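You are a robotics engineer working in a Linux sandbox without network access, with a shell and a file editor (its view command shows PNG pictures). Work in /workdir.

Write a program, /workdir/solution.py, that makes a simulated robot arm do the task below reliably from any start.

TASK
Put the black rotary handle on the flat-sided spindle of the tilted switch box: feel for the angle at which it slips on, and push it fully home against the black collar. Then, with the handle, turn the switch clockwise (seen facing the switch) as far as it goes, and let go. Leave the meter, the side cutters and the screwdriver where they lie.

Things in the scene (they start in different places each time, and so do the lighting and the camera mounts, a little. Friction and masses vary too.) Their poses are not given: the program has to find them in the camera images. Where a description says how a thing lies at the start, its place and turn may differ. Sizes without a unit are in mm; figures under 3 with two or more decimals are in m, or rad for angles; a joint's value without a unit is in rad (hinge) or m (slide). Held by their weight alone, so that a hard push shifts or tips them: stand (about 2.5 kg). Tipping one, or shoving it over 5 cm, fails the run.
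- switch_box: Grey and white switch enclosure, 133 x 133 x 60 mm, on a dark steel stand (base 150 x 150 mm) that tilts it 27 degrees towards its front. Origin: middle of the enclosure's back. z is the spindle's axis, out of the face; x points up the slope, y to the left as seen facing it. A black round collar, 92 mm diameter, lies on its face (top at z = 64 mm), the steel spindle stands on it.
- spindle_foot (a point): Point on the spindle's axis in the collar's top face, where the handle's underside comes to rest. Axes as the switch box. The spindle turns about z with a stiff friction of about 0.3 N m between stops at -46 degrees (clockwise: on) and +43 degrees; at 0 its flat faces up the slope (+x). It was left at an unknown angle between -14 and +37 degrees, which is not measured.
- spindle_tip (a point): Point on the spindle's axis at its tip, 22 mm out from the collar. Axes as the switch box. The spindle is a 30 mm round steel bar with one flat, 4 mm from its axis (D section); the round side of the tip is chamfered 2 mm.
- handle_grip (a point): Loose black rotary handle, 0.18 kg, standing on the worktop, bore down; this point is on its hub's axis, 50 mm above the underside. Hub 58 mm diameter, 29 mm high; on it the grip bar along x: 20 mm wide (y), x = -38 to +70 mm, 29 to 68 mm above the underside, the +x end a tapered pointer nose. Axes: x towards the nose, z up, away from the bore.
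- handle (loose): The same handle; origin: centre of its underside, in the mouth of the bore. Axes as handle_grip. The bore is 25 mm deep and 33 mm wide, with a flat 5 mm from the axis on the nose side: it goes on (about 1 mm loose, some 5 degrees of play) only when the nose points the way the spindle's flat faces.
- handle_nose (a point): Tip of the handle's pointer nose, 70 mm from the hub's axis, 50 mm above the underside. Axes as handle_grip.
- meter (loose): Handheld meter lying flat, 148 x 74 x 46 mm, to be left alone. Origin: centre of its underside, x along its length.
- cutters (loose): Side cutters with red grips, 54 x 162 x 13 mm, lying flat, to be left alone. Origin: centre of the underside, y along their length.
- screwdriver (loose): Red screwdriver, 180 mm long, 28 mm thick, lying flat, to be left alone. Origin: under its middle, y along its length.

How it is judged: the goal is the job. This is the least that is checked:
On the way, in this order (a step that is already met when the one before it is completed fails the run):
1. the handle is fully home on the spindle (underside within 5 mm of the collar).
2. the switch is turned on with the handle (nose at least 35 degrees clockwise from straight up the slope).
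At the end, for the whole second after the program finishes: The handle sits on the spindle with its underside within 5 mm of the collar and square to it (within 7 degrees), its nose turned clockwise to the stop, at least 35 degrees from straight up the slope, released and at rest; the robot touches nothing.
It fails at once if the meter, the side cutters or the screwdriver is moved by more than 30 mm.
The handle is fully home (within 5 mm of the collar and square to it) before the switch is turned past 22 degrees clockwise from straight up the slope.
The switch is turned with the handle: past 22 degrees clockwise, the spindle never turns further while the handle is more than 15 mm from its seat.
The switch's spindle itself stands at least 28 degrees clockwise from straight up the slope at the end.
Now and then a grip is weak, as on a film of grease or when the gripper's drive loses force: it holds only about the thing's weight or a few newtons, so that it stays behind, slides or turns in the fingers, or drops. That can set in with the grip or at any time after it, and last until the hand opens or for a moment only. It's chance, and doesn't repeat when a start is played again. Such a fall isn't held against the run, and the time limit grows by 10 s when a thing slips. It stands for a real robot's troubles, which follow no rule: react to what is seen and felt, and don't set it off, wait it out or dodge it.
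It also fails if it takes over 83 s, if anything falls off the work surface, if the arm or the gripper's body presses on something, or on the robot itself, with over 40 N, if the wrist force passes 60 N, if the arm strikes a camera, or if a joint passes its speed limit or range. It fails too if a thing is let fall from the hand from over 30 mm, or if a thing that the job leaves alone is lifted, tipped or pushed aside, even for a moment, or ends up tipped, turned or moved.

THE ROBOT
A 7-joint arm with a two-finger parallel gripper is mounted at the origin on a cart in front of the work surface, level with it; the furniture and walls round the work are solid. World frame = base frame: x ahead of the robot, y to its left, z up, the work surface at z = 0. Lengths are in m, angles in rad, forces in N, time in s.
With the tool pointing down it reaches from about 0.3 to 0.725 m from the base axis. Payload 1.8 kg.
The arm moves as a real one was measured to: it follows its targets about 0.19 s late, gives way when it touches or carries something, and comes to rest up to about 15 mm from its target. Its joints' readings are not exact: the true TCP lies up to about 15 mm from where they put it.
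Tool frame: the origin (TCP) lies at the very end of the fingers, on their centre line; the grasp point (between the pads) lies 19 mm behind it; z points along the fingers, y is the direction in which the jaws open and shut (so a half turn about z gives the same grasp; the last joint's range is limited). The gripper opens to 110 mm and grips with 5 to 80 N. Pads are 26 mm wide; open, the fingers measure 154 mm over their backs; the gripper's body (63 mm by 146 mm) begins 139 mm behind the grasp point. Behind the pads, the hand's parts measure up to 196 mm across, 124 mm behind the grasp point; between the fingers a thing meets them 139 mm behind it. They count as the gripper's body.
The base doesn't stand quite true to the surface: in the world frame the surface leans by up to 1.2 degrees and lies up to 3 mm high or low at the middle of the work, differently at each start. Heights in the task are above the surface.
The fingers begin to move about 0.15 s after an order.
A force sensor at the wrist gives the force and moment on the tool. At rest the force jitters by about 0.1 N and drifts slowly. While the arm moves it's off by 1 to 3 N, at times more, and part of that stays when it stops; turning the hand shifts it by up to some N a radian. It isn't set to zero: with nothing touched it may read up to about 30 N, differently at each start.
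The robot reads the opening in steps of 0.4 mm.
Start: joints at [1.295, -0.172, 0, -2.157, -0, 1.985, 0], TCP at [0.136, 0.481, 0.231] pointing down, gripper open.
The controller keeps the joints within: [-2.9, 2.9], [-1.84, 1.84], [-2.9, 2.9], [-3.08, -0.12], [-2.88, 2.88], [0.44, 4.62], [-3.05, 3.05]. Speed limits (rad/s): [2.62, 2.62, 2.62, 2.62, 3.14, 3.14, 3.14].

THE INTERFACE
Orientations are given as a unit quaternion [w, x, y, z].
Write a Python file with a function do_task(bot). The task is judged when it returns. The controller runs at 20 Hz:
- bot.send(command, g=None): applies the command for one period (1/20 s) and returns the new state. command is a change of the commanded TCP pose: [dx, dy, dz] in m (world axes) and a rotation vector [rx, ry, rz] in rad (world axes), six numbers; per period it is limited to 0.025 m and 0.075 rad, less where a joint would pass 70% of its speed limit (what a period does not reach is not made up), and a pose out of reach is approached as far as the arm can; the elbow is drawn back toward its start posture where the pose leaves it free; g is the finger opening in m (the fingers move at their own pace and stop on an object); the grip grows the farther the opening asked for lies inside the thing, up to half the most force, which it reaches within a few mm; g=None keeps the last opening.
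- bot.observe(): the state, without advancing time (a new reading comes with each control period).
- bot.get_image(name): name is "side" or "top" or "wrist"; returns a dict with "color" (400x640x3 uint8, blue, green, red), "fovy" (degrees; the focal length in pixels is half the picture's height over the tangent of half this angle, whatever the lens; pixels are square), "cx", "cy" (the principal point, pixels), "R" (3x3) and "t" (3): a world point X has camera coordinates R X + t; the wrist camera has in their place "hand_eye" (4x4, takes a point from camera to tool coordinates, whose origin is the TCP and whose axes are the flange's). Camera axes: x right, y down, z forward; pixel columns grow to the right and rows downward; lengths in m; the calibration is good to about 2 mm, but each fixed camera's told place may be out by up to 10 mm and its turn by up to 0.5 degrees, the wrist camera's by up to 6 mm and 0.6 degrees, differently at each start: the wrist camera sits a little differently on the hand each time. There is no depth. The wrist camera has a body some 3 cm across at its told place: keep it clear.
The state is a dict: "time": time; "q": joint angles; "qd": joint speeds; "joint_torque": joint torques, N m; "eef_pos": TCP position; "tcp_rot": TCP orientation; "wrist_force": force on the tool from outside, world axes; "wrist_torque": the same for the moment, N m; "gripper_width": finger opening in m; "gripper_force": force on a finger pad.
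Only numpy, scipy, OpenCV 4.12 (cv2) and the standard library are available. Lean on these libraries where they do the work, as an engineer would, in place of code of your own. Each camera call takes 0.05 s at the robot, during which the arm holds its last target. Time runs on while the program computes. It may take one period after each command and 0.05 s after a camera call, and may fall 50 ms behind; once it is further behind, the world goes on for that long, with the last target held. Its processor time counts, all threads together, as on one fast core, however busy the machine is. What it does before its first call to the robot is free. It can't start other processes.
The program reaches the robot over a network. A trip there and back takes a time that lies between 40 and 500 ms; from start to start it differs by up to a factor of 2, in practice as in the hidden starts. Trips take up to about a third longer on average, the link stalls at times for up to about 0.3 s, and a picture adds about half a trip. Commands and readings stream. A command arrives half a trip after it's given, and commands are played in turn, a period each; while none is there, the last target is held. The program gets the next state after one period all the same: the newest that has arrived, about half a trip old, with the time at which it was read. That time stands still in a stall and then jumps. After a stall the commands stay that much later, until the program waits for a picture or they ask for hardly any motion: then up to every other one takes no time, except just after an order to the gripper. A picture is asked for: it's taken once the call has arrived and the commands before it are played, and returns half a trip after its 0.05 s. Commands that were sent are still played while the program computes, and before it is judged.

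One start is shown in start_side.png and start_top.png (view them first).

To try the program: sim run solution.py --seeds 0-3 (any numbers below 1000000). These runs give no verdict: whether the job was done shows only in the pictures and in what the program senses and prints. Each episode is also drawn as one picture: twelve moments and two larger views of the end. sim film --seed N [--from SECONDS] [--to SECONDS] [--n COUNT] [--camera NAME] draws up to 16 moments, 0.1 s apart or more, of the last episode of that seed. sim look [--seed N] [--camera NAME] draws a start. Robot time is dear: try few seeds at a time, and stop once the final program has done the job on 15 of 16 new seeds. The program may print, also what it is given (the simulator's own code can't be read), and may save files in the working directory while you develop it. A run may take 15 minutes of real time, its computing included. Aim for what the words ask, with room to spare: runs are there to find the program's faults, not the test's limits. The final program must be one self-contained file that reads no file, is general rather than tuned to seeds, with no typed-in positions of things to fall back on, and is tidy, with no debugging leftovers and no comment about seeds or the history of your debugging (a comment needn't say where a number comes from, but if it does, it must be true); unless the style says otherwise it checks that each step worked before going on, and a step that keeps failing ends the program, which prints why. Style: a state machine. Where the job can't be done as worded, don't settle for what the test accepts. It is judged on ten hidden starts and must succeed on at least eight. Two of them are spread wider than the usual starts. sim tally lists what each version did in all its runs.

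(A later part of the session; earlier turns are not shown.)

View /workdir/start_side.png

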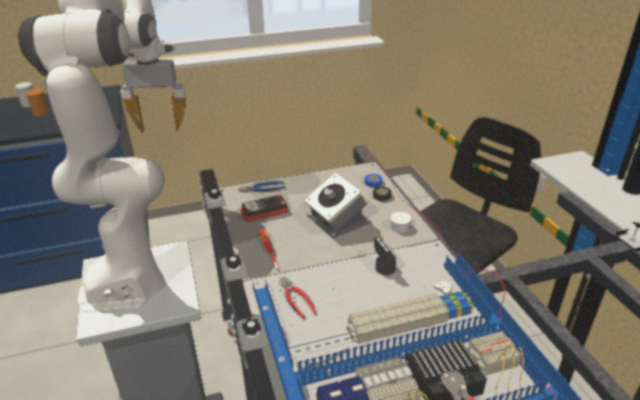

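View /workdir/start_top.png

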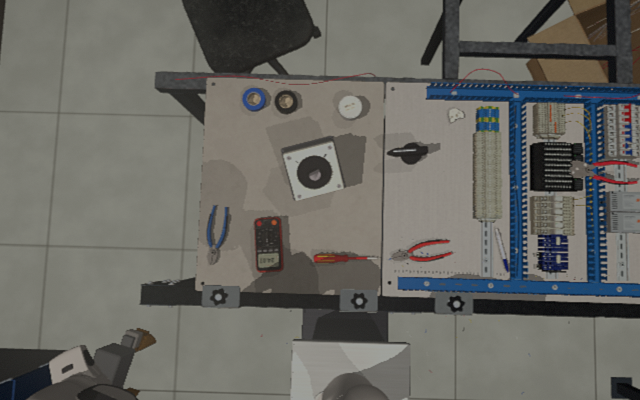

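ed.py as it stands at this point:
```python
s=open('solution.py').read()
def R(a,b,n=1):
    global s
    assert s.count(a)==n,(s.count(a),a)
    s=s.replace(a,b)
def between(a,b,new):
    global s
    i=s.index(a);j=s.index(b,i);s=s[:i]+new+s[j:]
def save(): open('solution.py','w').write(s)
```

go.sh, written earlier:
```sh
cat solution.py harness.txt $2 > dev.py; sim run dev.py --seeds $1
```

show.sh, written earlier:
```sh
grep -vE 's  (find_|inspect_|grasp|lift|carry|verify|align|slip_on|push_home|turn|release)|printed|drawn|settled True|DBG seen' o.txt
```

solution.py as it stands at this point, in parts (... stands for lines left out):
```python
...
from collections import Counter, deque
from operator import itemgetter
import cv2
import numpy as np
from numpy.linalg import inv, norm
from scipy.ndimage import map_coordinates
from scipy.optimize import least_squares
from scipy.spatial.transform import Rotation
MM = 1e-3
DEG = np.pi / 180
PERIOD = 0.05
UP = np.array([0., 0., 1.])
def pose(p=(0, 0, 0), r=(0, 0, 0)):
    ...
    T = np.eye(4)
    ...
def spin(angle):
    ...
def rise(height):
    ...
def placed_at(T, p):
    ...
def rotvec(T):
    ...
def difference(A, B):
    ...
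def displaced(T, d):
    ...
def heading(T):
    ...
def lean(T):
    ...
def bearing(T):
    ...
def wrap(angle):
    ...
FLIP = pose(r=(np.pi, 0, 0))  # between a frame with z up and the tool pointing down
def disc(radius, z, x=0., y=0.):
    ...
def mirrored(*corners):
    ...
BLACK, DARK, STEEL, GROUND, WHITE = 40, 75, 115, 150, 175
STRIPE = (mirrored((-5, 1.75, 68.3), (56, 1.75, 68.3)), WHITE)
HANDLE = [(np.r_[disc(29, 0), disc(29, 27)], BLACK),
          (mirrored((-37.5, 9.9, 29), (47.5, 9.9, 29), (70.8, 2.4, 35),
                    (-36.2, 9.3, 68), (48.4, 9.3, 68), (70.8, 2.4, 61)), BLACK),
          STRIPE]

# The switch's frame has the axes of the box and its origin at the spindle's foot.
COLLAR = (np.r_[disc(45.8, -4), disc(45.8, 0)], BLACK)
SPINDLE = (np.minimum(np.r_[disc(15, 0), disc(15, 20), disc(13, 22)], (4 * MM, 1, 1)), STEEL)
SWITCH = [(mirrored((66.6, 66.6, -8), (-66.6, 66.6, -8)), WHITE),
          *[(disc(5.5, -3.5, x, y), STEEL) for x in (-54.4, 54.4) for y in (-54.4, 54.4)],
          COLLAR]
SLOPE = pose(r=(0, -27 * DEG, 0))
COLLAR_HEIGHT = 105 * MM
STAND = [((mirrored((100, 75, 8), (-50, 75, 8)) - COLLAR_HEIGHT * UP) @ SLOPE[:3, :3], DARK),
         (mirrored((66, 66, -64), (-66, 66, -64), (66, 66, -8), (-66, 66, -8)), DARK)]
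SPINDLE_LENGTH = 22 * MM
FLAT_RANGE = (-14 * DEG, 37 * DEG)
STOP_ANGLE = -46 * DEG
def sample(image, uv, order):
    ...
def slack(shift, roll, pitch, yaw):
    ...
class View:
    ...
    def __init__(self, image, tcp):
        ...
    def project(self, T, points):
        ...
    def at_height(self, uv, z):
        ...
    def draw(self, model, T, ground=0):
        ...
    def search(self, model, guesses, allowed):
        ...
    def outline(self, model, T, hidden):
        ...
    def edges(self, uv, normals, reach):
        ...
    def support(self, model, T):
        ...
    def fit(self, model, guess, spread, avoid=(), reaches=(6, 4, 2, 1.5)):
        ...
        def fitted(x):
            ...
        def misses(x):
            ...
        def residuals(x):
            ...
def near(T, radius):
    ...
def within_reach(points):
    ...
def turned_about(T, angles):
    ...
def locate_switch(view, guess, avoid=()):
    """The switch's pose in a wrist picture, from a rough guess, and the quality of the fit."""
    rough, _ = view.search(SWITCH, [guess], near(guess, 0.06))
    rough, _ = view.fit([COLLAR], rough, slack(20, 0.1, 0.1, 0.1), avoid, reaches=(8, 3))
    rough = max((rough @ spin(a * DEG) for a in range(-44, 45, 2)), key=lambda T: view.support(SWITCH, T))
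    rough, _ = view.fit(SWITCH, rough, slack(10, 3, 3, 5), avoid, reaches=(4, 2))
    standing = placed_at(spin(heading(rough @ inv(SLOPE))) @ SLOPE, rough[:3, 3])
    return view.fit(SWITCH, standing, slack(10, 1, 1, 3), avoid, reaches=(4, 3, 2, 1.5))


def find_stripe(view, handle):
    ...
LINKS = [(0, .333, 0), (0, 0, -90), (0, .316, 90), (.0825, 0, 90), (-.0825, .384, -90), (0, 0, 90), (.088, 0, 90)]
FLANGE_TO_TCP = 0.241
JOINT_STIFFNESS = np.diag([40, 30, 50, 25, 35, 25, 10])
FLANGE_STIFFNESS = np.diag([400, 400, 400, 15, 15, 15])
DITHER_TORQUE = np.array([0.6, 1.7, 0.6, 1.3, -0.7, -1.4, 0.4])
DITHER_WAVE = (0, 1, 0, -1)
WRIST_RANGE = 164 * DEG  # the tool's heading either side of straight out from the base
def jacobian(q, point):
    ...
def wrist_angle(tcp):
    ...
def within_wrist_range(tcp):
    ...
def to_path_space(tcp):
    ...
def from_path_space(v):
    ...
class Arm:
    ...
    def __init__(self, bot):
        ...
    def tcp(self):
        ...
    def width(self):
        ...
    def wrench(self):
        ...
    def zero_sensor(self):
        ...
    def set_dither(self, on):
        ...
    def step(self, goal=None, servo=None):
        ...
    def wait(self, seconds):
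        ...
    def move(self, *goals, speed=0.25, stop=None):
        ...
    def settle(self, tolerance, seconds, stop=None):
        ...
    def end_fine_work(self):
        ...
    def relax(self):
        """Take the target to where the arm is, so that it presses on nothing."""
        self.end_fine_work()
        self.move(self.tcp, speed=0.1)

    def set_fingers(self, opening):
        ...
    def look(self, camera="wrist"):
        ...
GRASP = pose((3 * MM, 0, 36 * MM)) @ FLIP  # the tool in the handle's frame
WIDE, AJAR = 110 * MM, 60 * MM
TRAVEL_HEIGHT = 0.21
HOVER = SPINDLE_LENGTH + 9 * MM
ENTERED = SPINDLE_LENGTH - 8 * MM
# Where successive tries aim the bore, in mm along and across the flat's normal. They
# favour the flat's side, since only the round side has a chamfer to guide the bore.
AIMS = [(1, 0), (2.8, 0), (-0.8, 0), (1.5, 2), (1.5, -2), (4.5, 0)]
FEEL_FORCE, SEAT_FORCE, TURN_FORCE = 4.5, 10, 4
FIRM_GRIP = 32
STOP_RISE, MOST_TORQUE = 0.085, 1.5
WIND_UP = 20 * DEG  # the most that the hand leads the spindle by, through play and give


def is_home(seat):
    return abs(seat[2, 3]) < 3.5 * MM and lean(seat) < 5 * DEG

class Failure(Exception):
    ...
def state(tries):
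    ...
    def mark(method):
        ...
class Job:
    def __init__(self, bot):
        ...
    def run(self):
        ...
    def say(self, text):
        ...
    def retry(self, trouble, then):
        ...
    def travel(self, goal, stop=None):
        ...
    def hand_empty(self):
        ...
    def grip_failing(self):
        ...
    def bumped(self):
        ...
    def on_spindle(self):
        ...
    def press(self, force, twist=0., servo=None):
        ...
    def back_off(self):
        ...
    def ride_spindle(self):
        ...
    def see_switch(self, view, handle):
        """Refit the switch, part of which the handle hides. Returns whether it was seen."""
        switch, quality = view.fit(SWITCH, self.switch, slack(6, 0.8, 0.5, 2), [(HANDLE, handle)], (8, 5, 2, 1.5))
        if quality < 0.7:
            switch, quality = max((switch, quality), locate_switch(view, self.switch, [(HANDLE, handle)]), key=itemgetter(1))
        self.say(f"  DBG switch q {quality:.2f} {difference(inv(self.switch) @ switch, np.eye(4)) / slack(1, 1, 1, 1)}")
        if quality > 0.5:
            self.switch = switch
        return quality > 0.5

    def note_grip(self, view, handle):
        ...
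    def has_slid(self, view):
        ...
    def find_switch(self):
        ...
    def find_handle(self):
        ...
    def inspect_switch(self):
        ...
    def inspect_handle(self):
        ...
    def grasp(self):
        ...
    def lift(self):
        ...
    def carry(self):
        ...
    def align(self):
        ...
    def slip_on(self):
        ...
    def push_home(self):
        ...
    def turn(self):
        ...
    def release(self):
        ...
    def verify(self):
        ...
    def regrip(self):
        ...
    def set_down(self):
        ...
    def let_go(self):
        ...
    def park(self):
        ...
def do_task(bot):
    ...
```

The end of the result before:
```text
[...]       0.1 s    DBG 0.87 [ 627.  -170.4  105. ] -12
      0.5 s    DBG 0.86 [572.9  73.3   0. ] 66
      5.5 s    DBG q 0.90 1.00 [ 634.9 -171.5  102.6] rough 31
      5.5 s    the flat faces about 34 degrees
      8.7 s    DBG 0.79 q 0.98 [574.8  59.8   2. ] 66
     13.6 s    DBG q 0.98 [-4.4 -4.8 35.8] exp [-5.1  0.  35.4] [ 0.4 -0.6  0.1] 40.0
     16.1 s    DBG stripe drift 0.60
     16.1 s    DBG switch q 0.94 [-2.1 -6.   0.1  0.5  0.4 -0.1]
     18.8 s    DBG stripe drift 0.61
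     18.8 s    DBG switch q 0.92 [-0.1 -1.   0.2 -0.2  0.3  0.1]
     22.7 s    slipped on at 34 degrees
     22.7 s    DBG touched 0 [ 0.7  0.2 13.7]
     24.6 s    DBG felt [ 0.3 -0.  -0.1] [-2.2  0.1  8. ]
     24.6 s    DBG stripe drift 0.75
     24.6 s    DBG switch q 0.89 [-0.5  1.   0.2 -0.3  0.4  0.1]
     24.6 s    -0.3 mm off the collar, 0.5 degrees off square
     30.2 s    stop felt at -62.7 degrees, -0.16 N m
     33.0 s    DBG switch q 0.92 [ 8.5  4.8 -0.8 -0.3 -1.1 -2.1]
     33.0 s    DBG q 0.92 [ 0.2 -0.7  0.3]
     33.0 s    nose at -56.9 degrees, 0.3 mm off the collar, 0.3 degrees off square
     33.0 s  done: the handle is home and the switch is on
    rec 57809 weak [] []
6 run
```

```bash
cd /workdir; cat > ev.py <<'E'
import pickle,kin,glob
from solution import *
np.set_printoptions(precision=1,suppress=True,linewidth=220)
out=[]
for n in (72389,4690,81374,47394,12641,15545,32409,57809):
    log,ims=pickle.load(open(f'data/r{n}.pkl','rb'))
    for nm,im,st,S,G,H in ims:
        if G is None or st['gripper_width']>.03: continue
        T=kin.pose(st);h=inv(S)@T@G
        if norm(h[:3,3])>.008 or h[2,3]<-.002: continue
        v=View(im,T);av=[(HANDLE,T@G)];r=[]
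        S0=placed_at(spin(heading(S@inv(SLOPE)))@SLOPE,S[:3,3])
        for M,g in ((SWITCH,S),(SWITCH[1:],S),(SWITCH[1:],S0),(SWITCH[1:5],S0)):
            s,q=v.fit(M,g,slack(6,.8,.5,2),av,(6,4,2,1.5));r.append((inv(s)@T@G)[:3,3]*1e3)
        s,q=v.fit(SWITCH[1:],S0,slack(6,.8,.5,2),av,(6,4,2,1.5))
        hh,q=v.fit(HANDLE,T@G,slack(4,.5,.5,2),[([COLLAR],s)])
        print(n,round(st['time'],1),*r,'refit',(inv(s)@hh)[:3,3]*1e3)
        if len(out)<12:
            I=cv2.resize(im['color'][100:300,200:400],None,fx=2.4,fy=2.4,interpolation=cv2.INTER_CUBIC)
            for M,P in ((SWITCH,s),(HANDLE,T@G)):
                for u in (v.project(P,v.outline(M,P,v.fingers)[0])-(200,100)+.5)*2.4-.5: cv2.circle(I,tuple(map(round,u)),0,(0,0,255))
            out.append(I)
    # stop detector margin
    a=[];t=[]
    for l in log:
        if l[4] is not None and l[6]==0:
            h=inv(l[3])@kin.pose(l[0])@l[4]
            if norm(h[:3,3])<.02: a.append(heading(h)/DEG);t.append(l[0]['wrist_torque']@l[3][:3,2])
    a=np.array(a);t=np.convolve(t,np.ones(4)/4)[:len(a)];e=np.argmax(a<-58.5)
    print('   max false rise',max(t[i]-t[:i+1][a[:i+1]<a[i]+4].min() for i in range(e) if a[i]<-45).round(3))
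while len(out)%4: out.append(out[0]*0)
cv2.imwrite('m.png',np.vstack([np.hstack(out[i:i+4]) for i in range(0,len(out),4)]))
E
python3 ev.py
```

View /workdir/m.png

```text
72389 26.6 [ 1.5 -0.6  0. ] [ 2.  -0.5  0.4] [ 1.9 -0.6  0.1] [ 2.1 -0.5 -0.6] refit [ 1.5 -0.6  0.3]
   max false rise 0.018
4690 25.7 [ 2.3 -0.2  2.3] [ 2.8 -0.1  1.8] [ 2.8 -0.1  1.6] [ 3.2 -0.7  4.8] refit [2.6 0.2 2.9]
4690 32.6 [-0.5 -1.1  2. ] [ 0.2 -1.   0.8] [ 0.3 -0.9  1.2] [ 0.8 -1.5  4.6] refit [-0.8 -1.3  1.7]
4690 33.8 [-1.5 -1.3  2.2] [-0.8 -1.2  1.3] [-0.8 -1.1  1.8] [-0.4 -1.5  4.6] refit [-0.8 -1.2  2. ]
   max false rise 0.016
81374 22.7 [1.2 1.1 0.2] [1.6 1.2 0.6] [1.5 1.1 0.6] [1.7 1.2 0.7] refit [1.  1.5 0.3]
   max false rise 0.003
47394 33.9 [-1.2 -0.8  1.6] [-1.3 -0.7 -1.5] [-1.1 -0.7 -0.8] [ 1.3 -3.2  6.1] refit [-0.2 -0.6  2.2]
47394 34.9 [ 0.  -0.8  4.4] [-0.  -0.8  1.6] [ 0.2 -0.8  2.2] [ 1.3 -2.9  7.9] refit [-0.3 -0.8  1.6]
47394 35.5 [ 0.4 -0.8  4.3] [ 0.2 -0.7  1.5] [ 0.  -0.7  1.2] [ 1.3 -1.1 -5.6] refit [-0.8 -0.8  0. ]
47394 42.7 [-1.3  0.3  1.1] [-1.5  0.4 -2.2] [-1.4  0.4 -1.7] [ 0.7 -2.7  6.4] refit [-0.3  0.4  2. ]
47394 44.4 [ 0.6 -1.2  4.1] [ 0.4 -1.2  1.2] [ 0.5 -1.2  1.5] [ 0.1 -2.4  7.7] refit [-0.3 -1.   0.9]
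47394 45.3 [-1.5 -0.9  0.2] [-1.3 -0.9 -1.2] [-1.4 -0.9 -1.3] [-0.1 -3.2  5. ] refit [-0.3 -1.2  1.3]
47394 52.3 [-0.6  1.5  4.1] [-0.7  1.5  1.6] [-0.7  1.5  1.9] [-0.7  0.3 10.4] refit [-0.3  0.8  1.2]
47394 53.8 [ 0.5 -1.4  2.6] [-0.  -1.2 -1. ] [ 0.1 -1.3 -0.4] [ 0.5 -1.8  3.9] refit [-0.2 -1.3 -0.5]
   max false rise 0.009
12641 24.7 [2.7 1.2 2.3] [3.  1.2 1.4] [2.9 1.2 0.6] [ 2.9  1.3 -0.7] refit [2.  1.2 1.8]
   max false rise 0.014
15545 24.8 [ 1.9 -0.9  2.9] [ 2.3 -0.7  0.6] [ 2.1 -0.7  0.2] [ 4.1 -2.6  9.1] refit [2.7 0.  1.7]
   max false rise 0.02
32409 24.7 [ 2.7 -0.8  3.4] [ 2.8 -0.7  0.6] [ 2.8 -0.7  0.4] [ 2.9 -0.9  0.9] refit [ 2.3 -0.2  1.2]
   max false rise 0.011
57809 24.6 [ 0.8 -0.8 -0.3] [ 1.2 -0.8  0.2] [ 1.3 -0.8  0.2] [ 1.5 -0.9  0.4] refit [ 1.  -0.8 -0.1]
   max false rise 0.006
```

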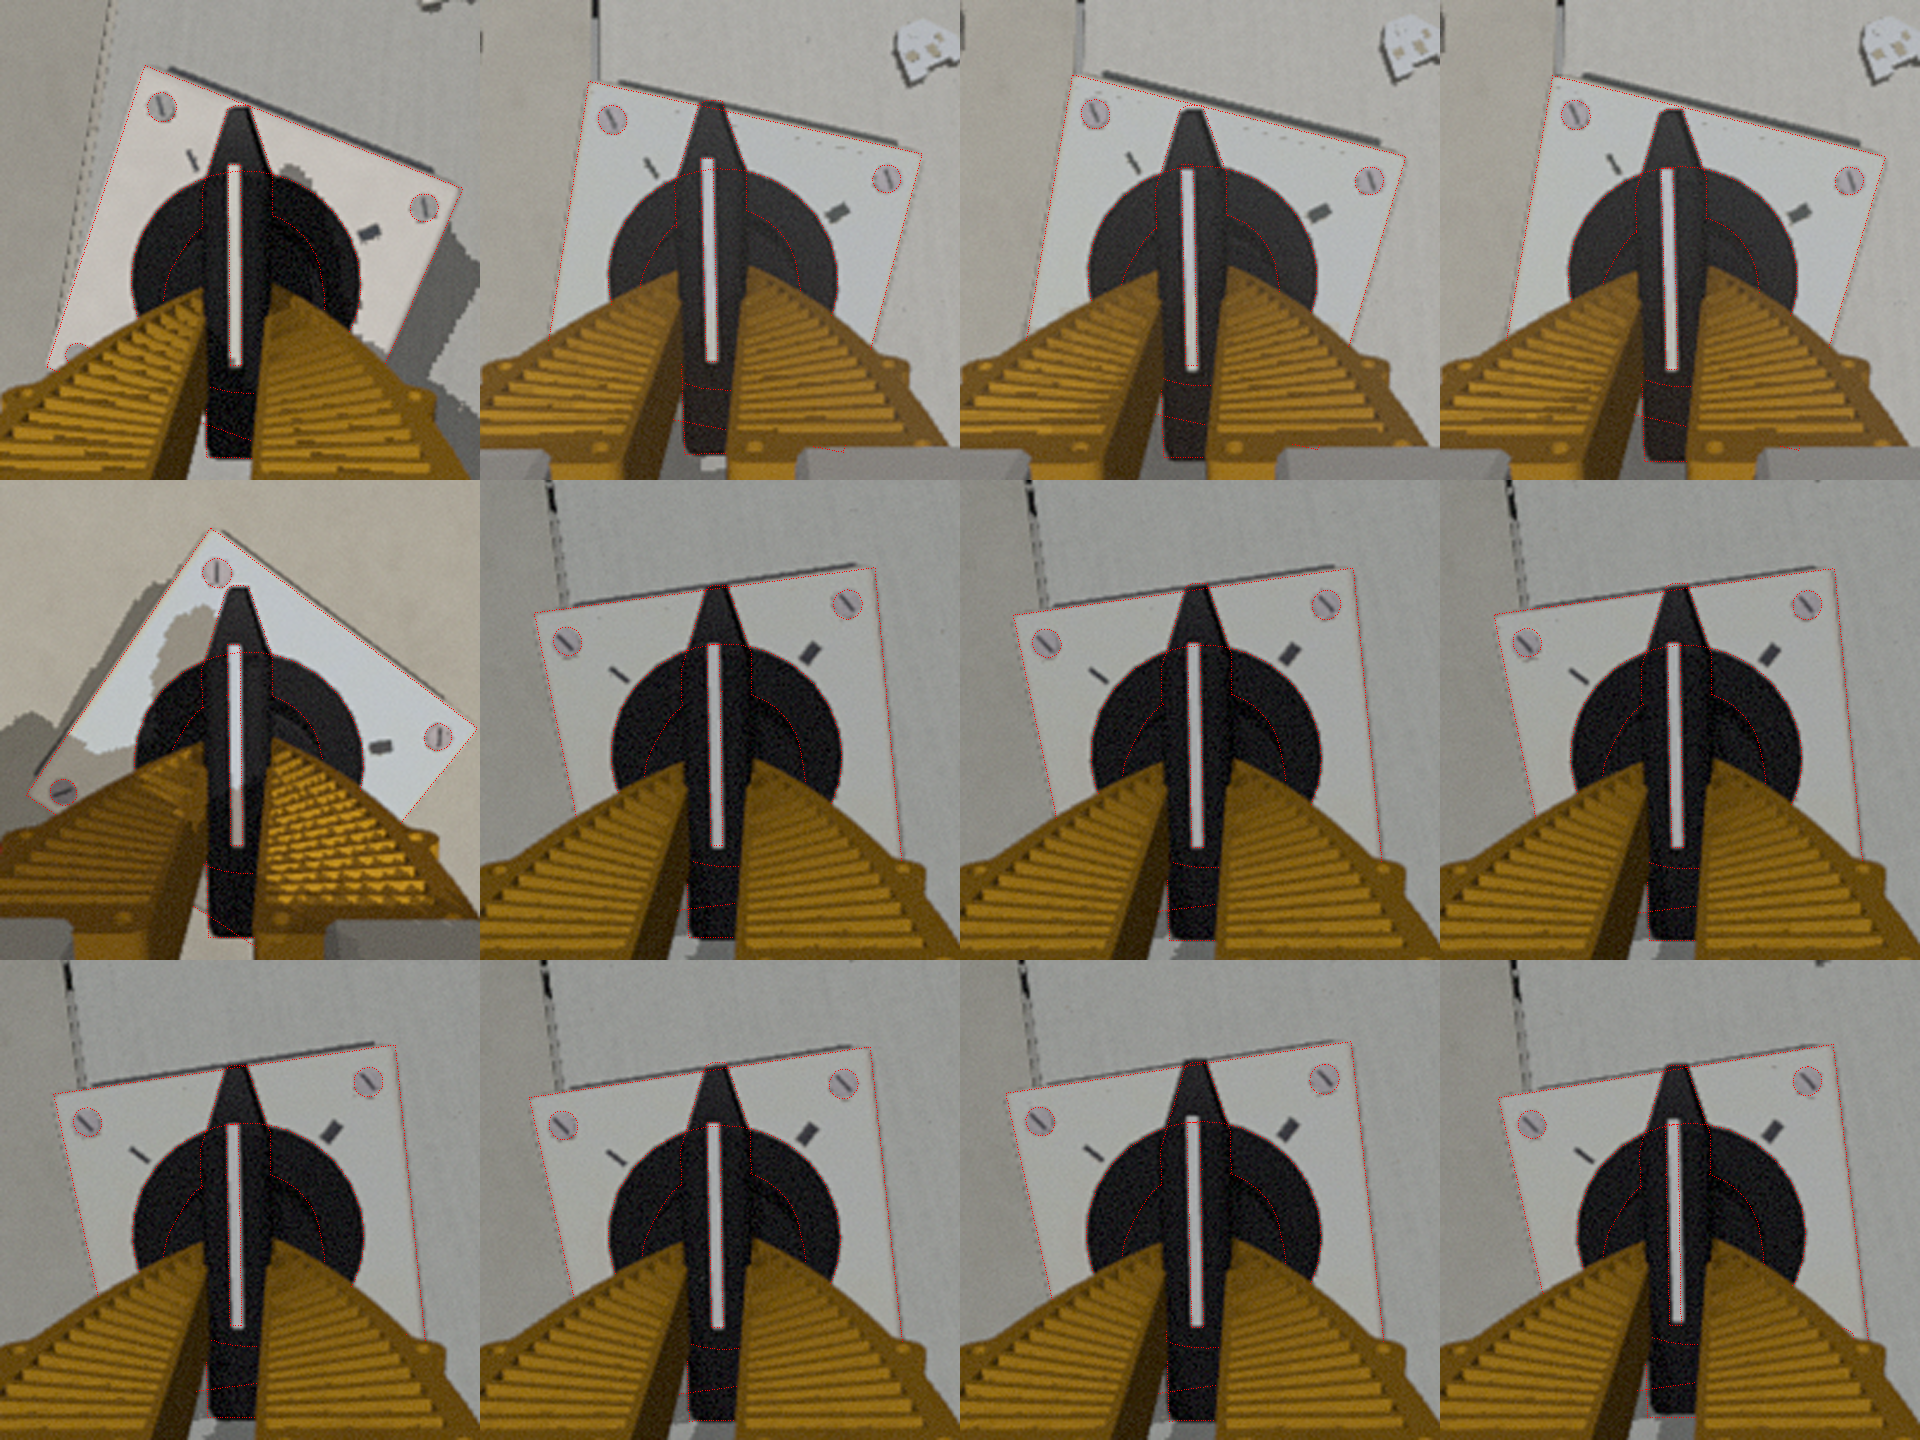

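```bash
cd /workdir; python3 - <<'E'
from ed import *
between("SWITCH = [","SLOPE =",'''SCREWS = [(disc(5.5, -3.5, x, y), STEEL) for x in (-54.4, 54.4) for y in (-54.4, 54.4)]
MARKS = SCREWS + [COLLAR]  # crisp enough to measure by, unlike the face's rounded edges
SWITCH = [(mirrored((66.6, 66.6, -8), (-66.6, 66.6, -8)), WHITE)] + MARKS
''')
R("view.fit(SWITCH, standing","view.fit(MARKS, standing")
R("view.fit(SWITCH, self.switch, slack(6, 0.8, 0.5, 2), [(HANDLE, handle)], (8, 5, 2, 1.5))\n        if quality < 0.7","view.fit(MARKS, self.switch, slack(6, 0.8, 0.5, 2), [(HANDLE, handle)], (10, 6, 3, 1.5))\n        if quality < 0.85")
R("= 0.085, 1.5","= 0.06, 1.5")
R('''        self.move(self.tcp, speed=0.1)
''','''        self.step(self.tcp)
        self.wait(0.2)
''')
save()
E
cat > injA.txt <<'E'
_is=Job.inspect_switch
@state(4)
def inspect_switch(self):
    r=_is(self);self.flat+=(20 if self.flat<10*DEG else -20)*DEG;return r
Job.inspect_switch=inspect_switch
E
cat > injB.txt <<'E'
AIMS=[(x-3.2,y+1.5) for x,y in AIMS]
E
cat > injC.txt <<'E'
_s=_Rec.send;_n=[0]
def _send(s,c,g=None):
    j=_J[0]
    if _n[0] or (g==0 and j.grip is not None and COND): _n[0]+=1
    return _s(s,c,.03 if 0<_n[0]<9 else g)
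_Rec.send=_send
E
sed 's/COND/j.arm.tcp[2,3]>.12/' injC.txt > injC1.txt;sed 's/COND/norm(j.on_spindle()[:3,3])<.036/' injC.txt > injC2.txt
(sh go.sh 11 injA.txt; sh go.sh 12 injB.txt; sh go.sh 13 injC1.txt; sh go.sh 14 injC2.txt) > o.txt; sh show.sh; grep drawn o.txt
```

```text
seed 11: ran (41.03 s, 1.33 s of it while the program computed)
  peaks (forces smoothed over 0.04 s; joint_speed as a share of its limit): {'wrist_N': 10.25, 'joint_speed': 0.43}
      0.1 s    DBG 0.86 [ 532.9 -141.   105. ] -15
      0.5 s    DBG 0.80 [591.8 150.3   0. ] 66
      5.0 s    DBG q 0.95 0.99 [ 546.6 -146.4  102.7] rough 16
      5.0 s    the flat faces about 18 degrees
      8.1 s    DBG 0.83 q 0.95 [617.3 139.7   0.1] 69
     13.0 s    DBG q 0.98 [-2.9  2.2 35.6] exp [-3.4  0.  35.4] [-0.2 -0.3 -0.7] 39.9
     15.9 s    DBG stripe drift 0.15
     15.9 s    DBG switch q 0.97 [-0.1 -1.1  0.2 -0.3 -0.3 -0. ]
     18.3 s    DBG stripe drift 0.15
     18.3 s    DBG switch q 0.92 [-0.9  1.3 -0.3 -0.1 -0.2  0.1]
     24.0 s    DBG stuck [ 2.8  1.1 14.9]
     25.0 s    trouble: the bore did not slip onto the spindle
     25.3 s    DBG stripe drift 0.15
     25.3 s    DBG switch q 0.94 [ 0.4 -0.3  0.6  0.1 -0.2 -0.5]
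     26.5 s    DBG stripe drift 0.12
     26.5 s    DBG switch q 0.94 [-0.1  0.5 -1.  -0.1  0.1  0.4]
     31.0 s    slipped on at -2 degrees
     31.0 s    DBG touched 0 [ 2.5  0.5 13.6]
     32.5 s    DBG felt [2.2 0.2 0.6] [-2.2  0.8  9.2]
     32.5 s    DBG stripe drift 0.62
     32.5 s    DBG switch q 0.92 [ 0.4  0.7  0.2 -0.1 -0.2 -0.1]
     32.5 s    0.4 mm off the collar, 0.3 degrees off square
     36.9 s    stop felt at -62.6 degrees, 0.28 N m
     39.6 s    DBG switch q 0.94 [ 1.4  5.9 -0.8 -0.3  0.6 -2.3]
     39.6 s    DBG q 0.94 [ 0.2 -0.9 -0.3]
     39.6 s    nose at -55.5 degrees, -0.3 mm off the collar, 0.4 degrees off square
     39.6 s  done: the handle is home and the switch is on
    rec 57072 weak [] []
1 run
seed 12: ran (31.77 s, 1.59 s of it while the program computed)
  peaks (forces smoothed over 0.04 s; joint_speed as a share of its limit): {'wrist_N': 8.44, 'joint_speed': 0.31}
      0.1 s    DBG 0.87 [566.1 152.9 105. ] -12
      0.5 s    DBG 0.84 [584.1 -95.4   0. ] -39
      4.4 s    DBG q 0.87 1.00 [573.3 149.6 113.5] rough 31
      4.4 s    the flat faces about 30 degrees
      7.5 s    DBG 0.73 q 0.99 [ 593.  -112.4   11.6] -35
     12.2 s    DBG q 0.97 [-4.7 -1.3 35.8] exp [-3.5  0.  35.9] [ 0.3 -0.1  0.1] 40.0
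     14.8 s    DBG stripe drift 0.19
     14.8 s    DBG switch q 0.90 [-0.3 -2.4 -0.3 -1.3 -1.1 -0.1]
     17.2 s    DBG stripe drift 0.28
     17.2 s    DBG switch q 0.87 [-1.8  0.9  0.1 -0.2 -0.5  0. ]
     21.0 s    slipped on at 30 degrees
     21.0 s    DBG touched 2 [-0.8  1.8 13.8]
     22.5 s    DBG felt [0.6 1.5 0.8] [-1.8 -0.8  8.9]
     22.5 s    DBG stripe drift 0.60
     22.5 s    DBG switch q 0.92 [-0.6  0.3 -0.6 -0.1  0.5  0.2]
     22.5 s    1.3 mm off the collar, 1.3 degrees off square
     27.8 s    stop felt at -61.4 degrees, 0.78 N m
     30.3 s    DBG switch q 0.87 [ 1.9 -1.4 -0.1 -0.3 -0.3 -0.9]
     30.3 s    DBG q 0.96 [-0.5 -0.5  0.1]
     30.3 s    nose at -54.6 degrees, 0.1 mm off the collar, 1.0 degrees off square
     30.3 s  done: the handle is home and the switch is on
    rec 45888 weak [] []
1 run
seed 13: ran (40.38 s, 3.84 s of it while the program computed)
  peaks (forces smoothed over 0.04 s; joint_speed as a share of its limit): {'wrist_N': 4.11, 'joint_speed': 0.57}
      0.1 s    DBG 0.91 [549.5 242.4 105. ] -9
      0.5 s    DBG 0.85 [ 624.2 -228.4    0. ] 111
      4.0 s    DBG q 0.78 0.99 [547.1 236.  112.3] rough 31
      4.0 s    the flat faces about 36 degrees
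      8.2 s    DBG 0.83 q 0.98 [ 621.9 -245.3    3.7] 110
     13.0 s    DBG q 0.98 [-1.7  3.2 34.9] exp [-2.3  0.  35.7] [-0.1 -0.2 -0.3] 40.0
     14.2 s    trouble: the grip gave way
     14.2 s  set_down
     14.7 s    trouble: the handle fell out of the hand
     14.7 s  park
     18.9 s    DBG 0.62 [366.5  55.6   0. ] -69
     23.3 s    DBG 0.36 q 0.17 [380.  30.  -6.] 30
     23.3 s    trouble: no standing handle under the wrist camera
     23.3 s  park
     26.8 s    DBG 0.62 [366.5  55.6   0. ] -69
     30.9 s    DBG 0.36 q 0.10 [333.8  76.2 -41.4] 71
     30.9 s    trouble: no standing handle under the wrist camera
     30.9 s  park
     34.3 s    DBG 0.62 [366.5  55.6   0. ] -69
     38.5 s    DBG 0.35 q 0.11 [329.8  84.1 -59.9] 68
     38.5 s    trouble: no standing handle under the wrist camera
     39.0 s  giving up: park was tried 3 times; last trouble: no standing handle under the wrist camera
    rec 21045 weak [] []
1 run
seed 14: ran (62.25 s, 4.14 s of it while the program computed)
  peaks (forces smoothed over 0.04 s; joint_speed as a share of its limit): {'wrist_N': 3.68, 'joint_speed': 0.62}
      0.1 s    DBG 0.88 [592.3 186.7 105. ] 12
      0.5 s    DBG 0.77 [ 553.7 -249.4    0. ] 141
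      4.4 s    DBG q 0.91 0.99 [600.  176.3 108.5] rough 11
      4.4 s    the flat faces about 15 degrees
      8.1 s    DBG 0.70 q 0.97 [ 561.1 -271.1    8. ] 143
     12.9 s    DBG q 0.96 [-2.4  0.7 35.8] exp [-2.4  0.  35.6] [ 0.2 -0.3 -0.3] 35.0
     16.3 s    DBG stripe drift 3.17
     16.3 s    trouble: the handle has slipped in the fingers
     16.3 s  set_down
     20.7 s  let_go
     23.6 s    DBG 0.67 q 0.98 [ 567.7 -272.3    8. ] 138
     28.4 s    DBG q 0.96 [-1.3  0.8 36.5] exp [-1.7  0.  36.6] [ 0.1 -0.1 -0.1] 40.0
     31.6 s    DBG stripe drift 0.51
     31.6 s    DBG switch q 0.98 [-0.3 -4.5 -0.5 -0.1 -0.5 -0.2]
     32.5 s    DBG settled False [-3.8 -3.1 -2.3  0.1  0.7  0.2]
     32.7 s    trouble: the handle has slipped in the fingers
     32.7 s  set_down
     33.1 s    trouble: the handle fell out of the hand
     33.1 s  park
     36.1 s    DBG 0.90 [430.1 131.6   0. ] -159
     41.2 s    DBG 0.47 q 0.45 [441.3 118.9  42.6] -163
     41.2 s    trouble: no standing handle under the wrist camera
     41.2 s  park
     45.6 s    DBG 0.90 [430.1 131.6   0. ] -159
     50.8 s    DBG 0.47 q 0.46 [441.6 119.   42. ] -162
     50.8 s    trouble: no standing handle under the wrist camera
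     50.8 s  park
     55.2 s    DBG 0.90 [430.1 131.6   0. ] -159
     60.4 s    DBG 0.47 q 0.46 [441.6 119.   41.8] -162
     60.4 s    trouble: no standing handle under the wrist camera
     60.9 s  giving up: park was tried 3 times; last trouble: no standing handle under the wrist camera
    rec 95030 weak [] []
1 run
seed 11 drawn, picture: /workdir/pics/film_16_11.png
seed 12 drawn, picture: /workdir/pics/film_17_12.png
seed 13 drawn, picture: /workdir/pics/film_18_13.png
seed 14 drawn, picture: /workdir/pics/film_19_14.png
```

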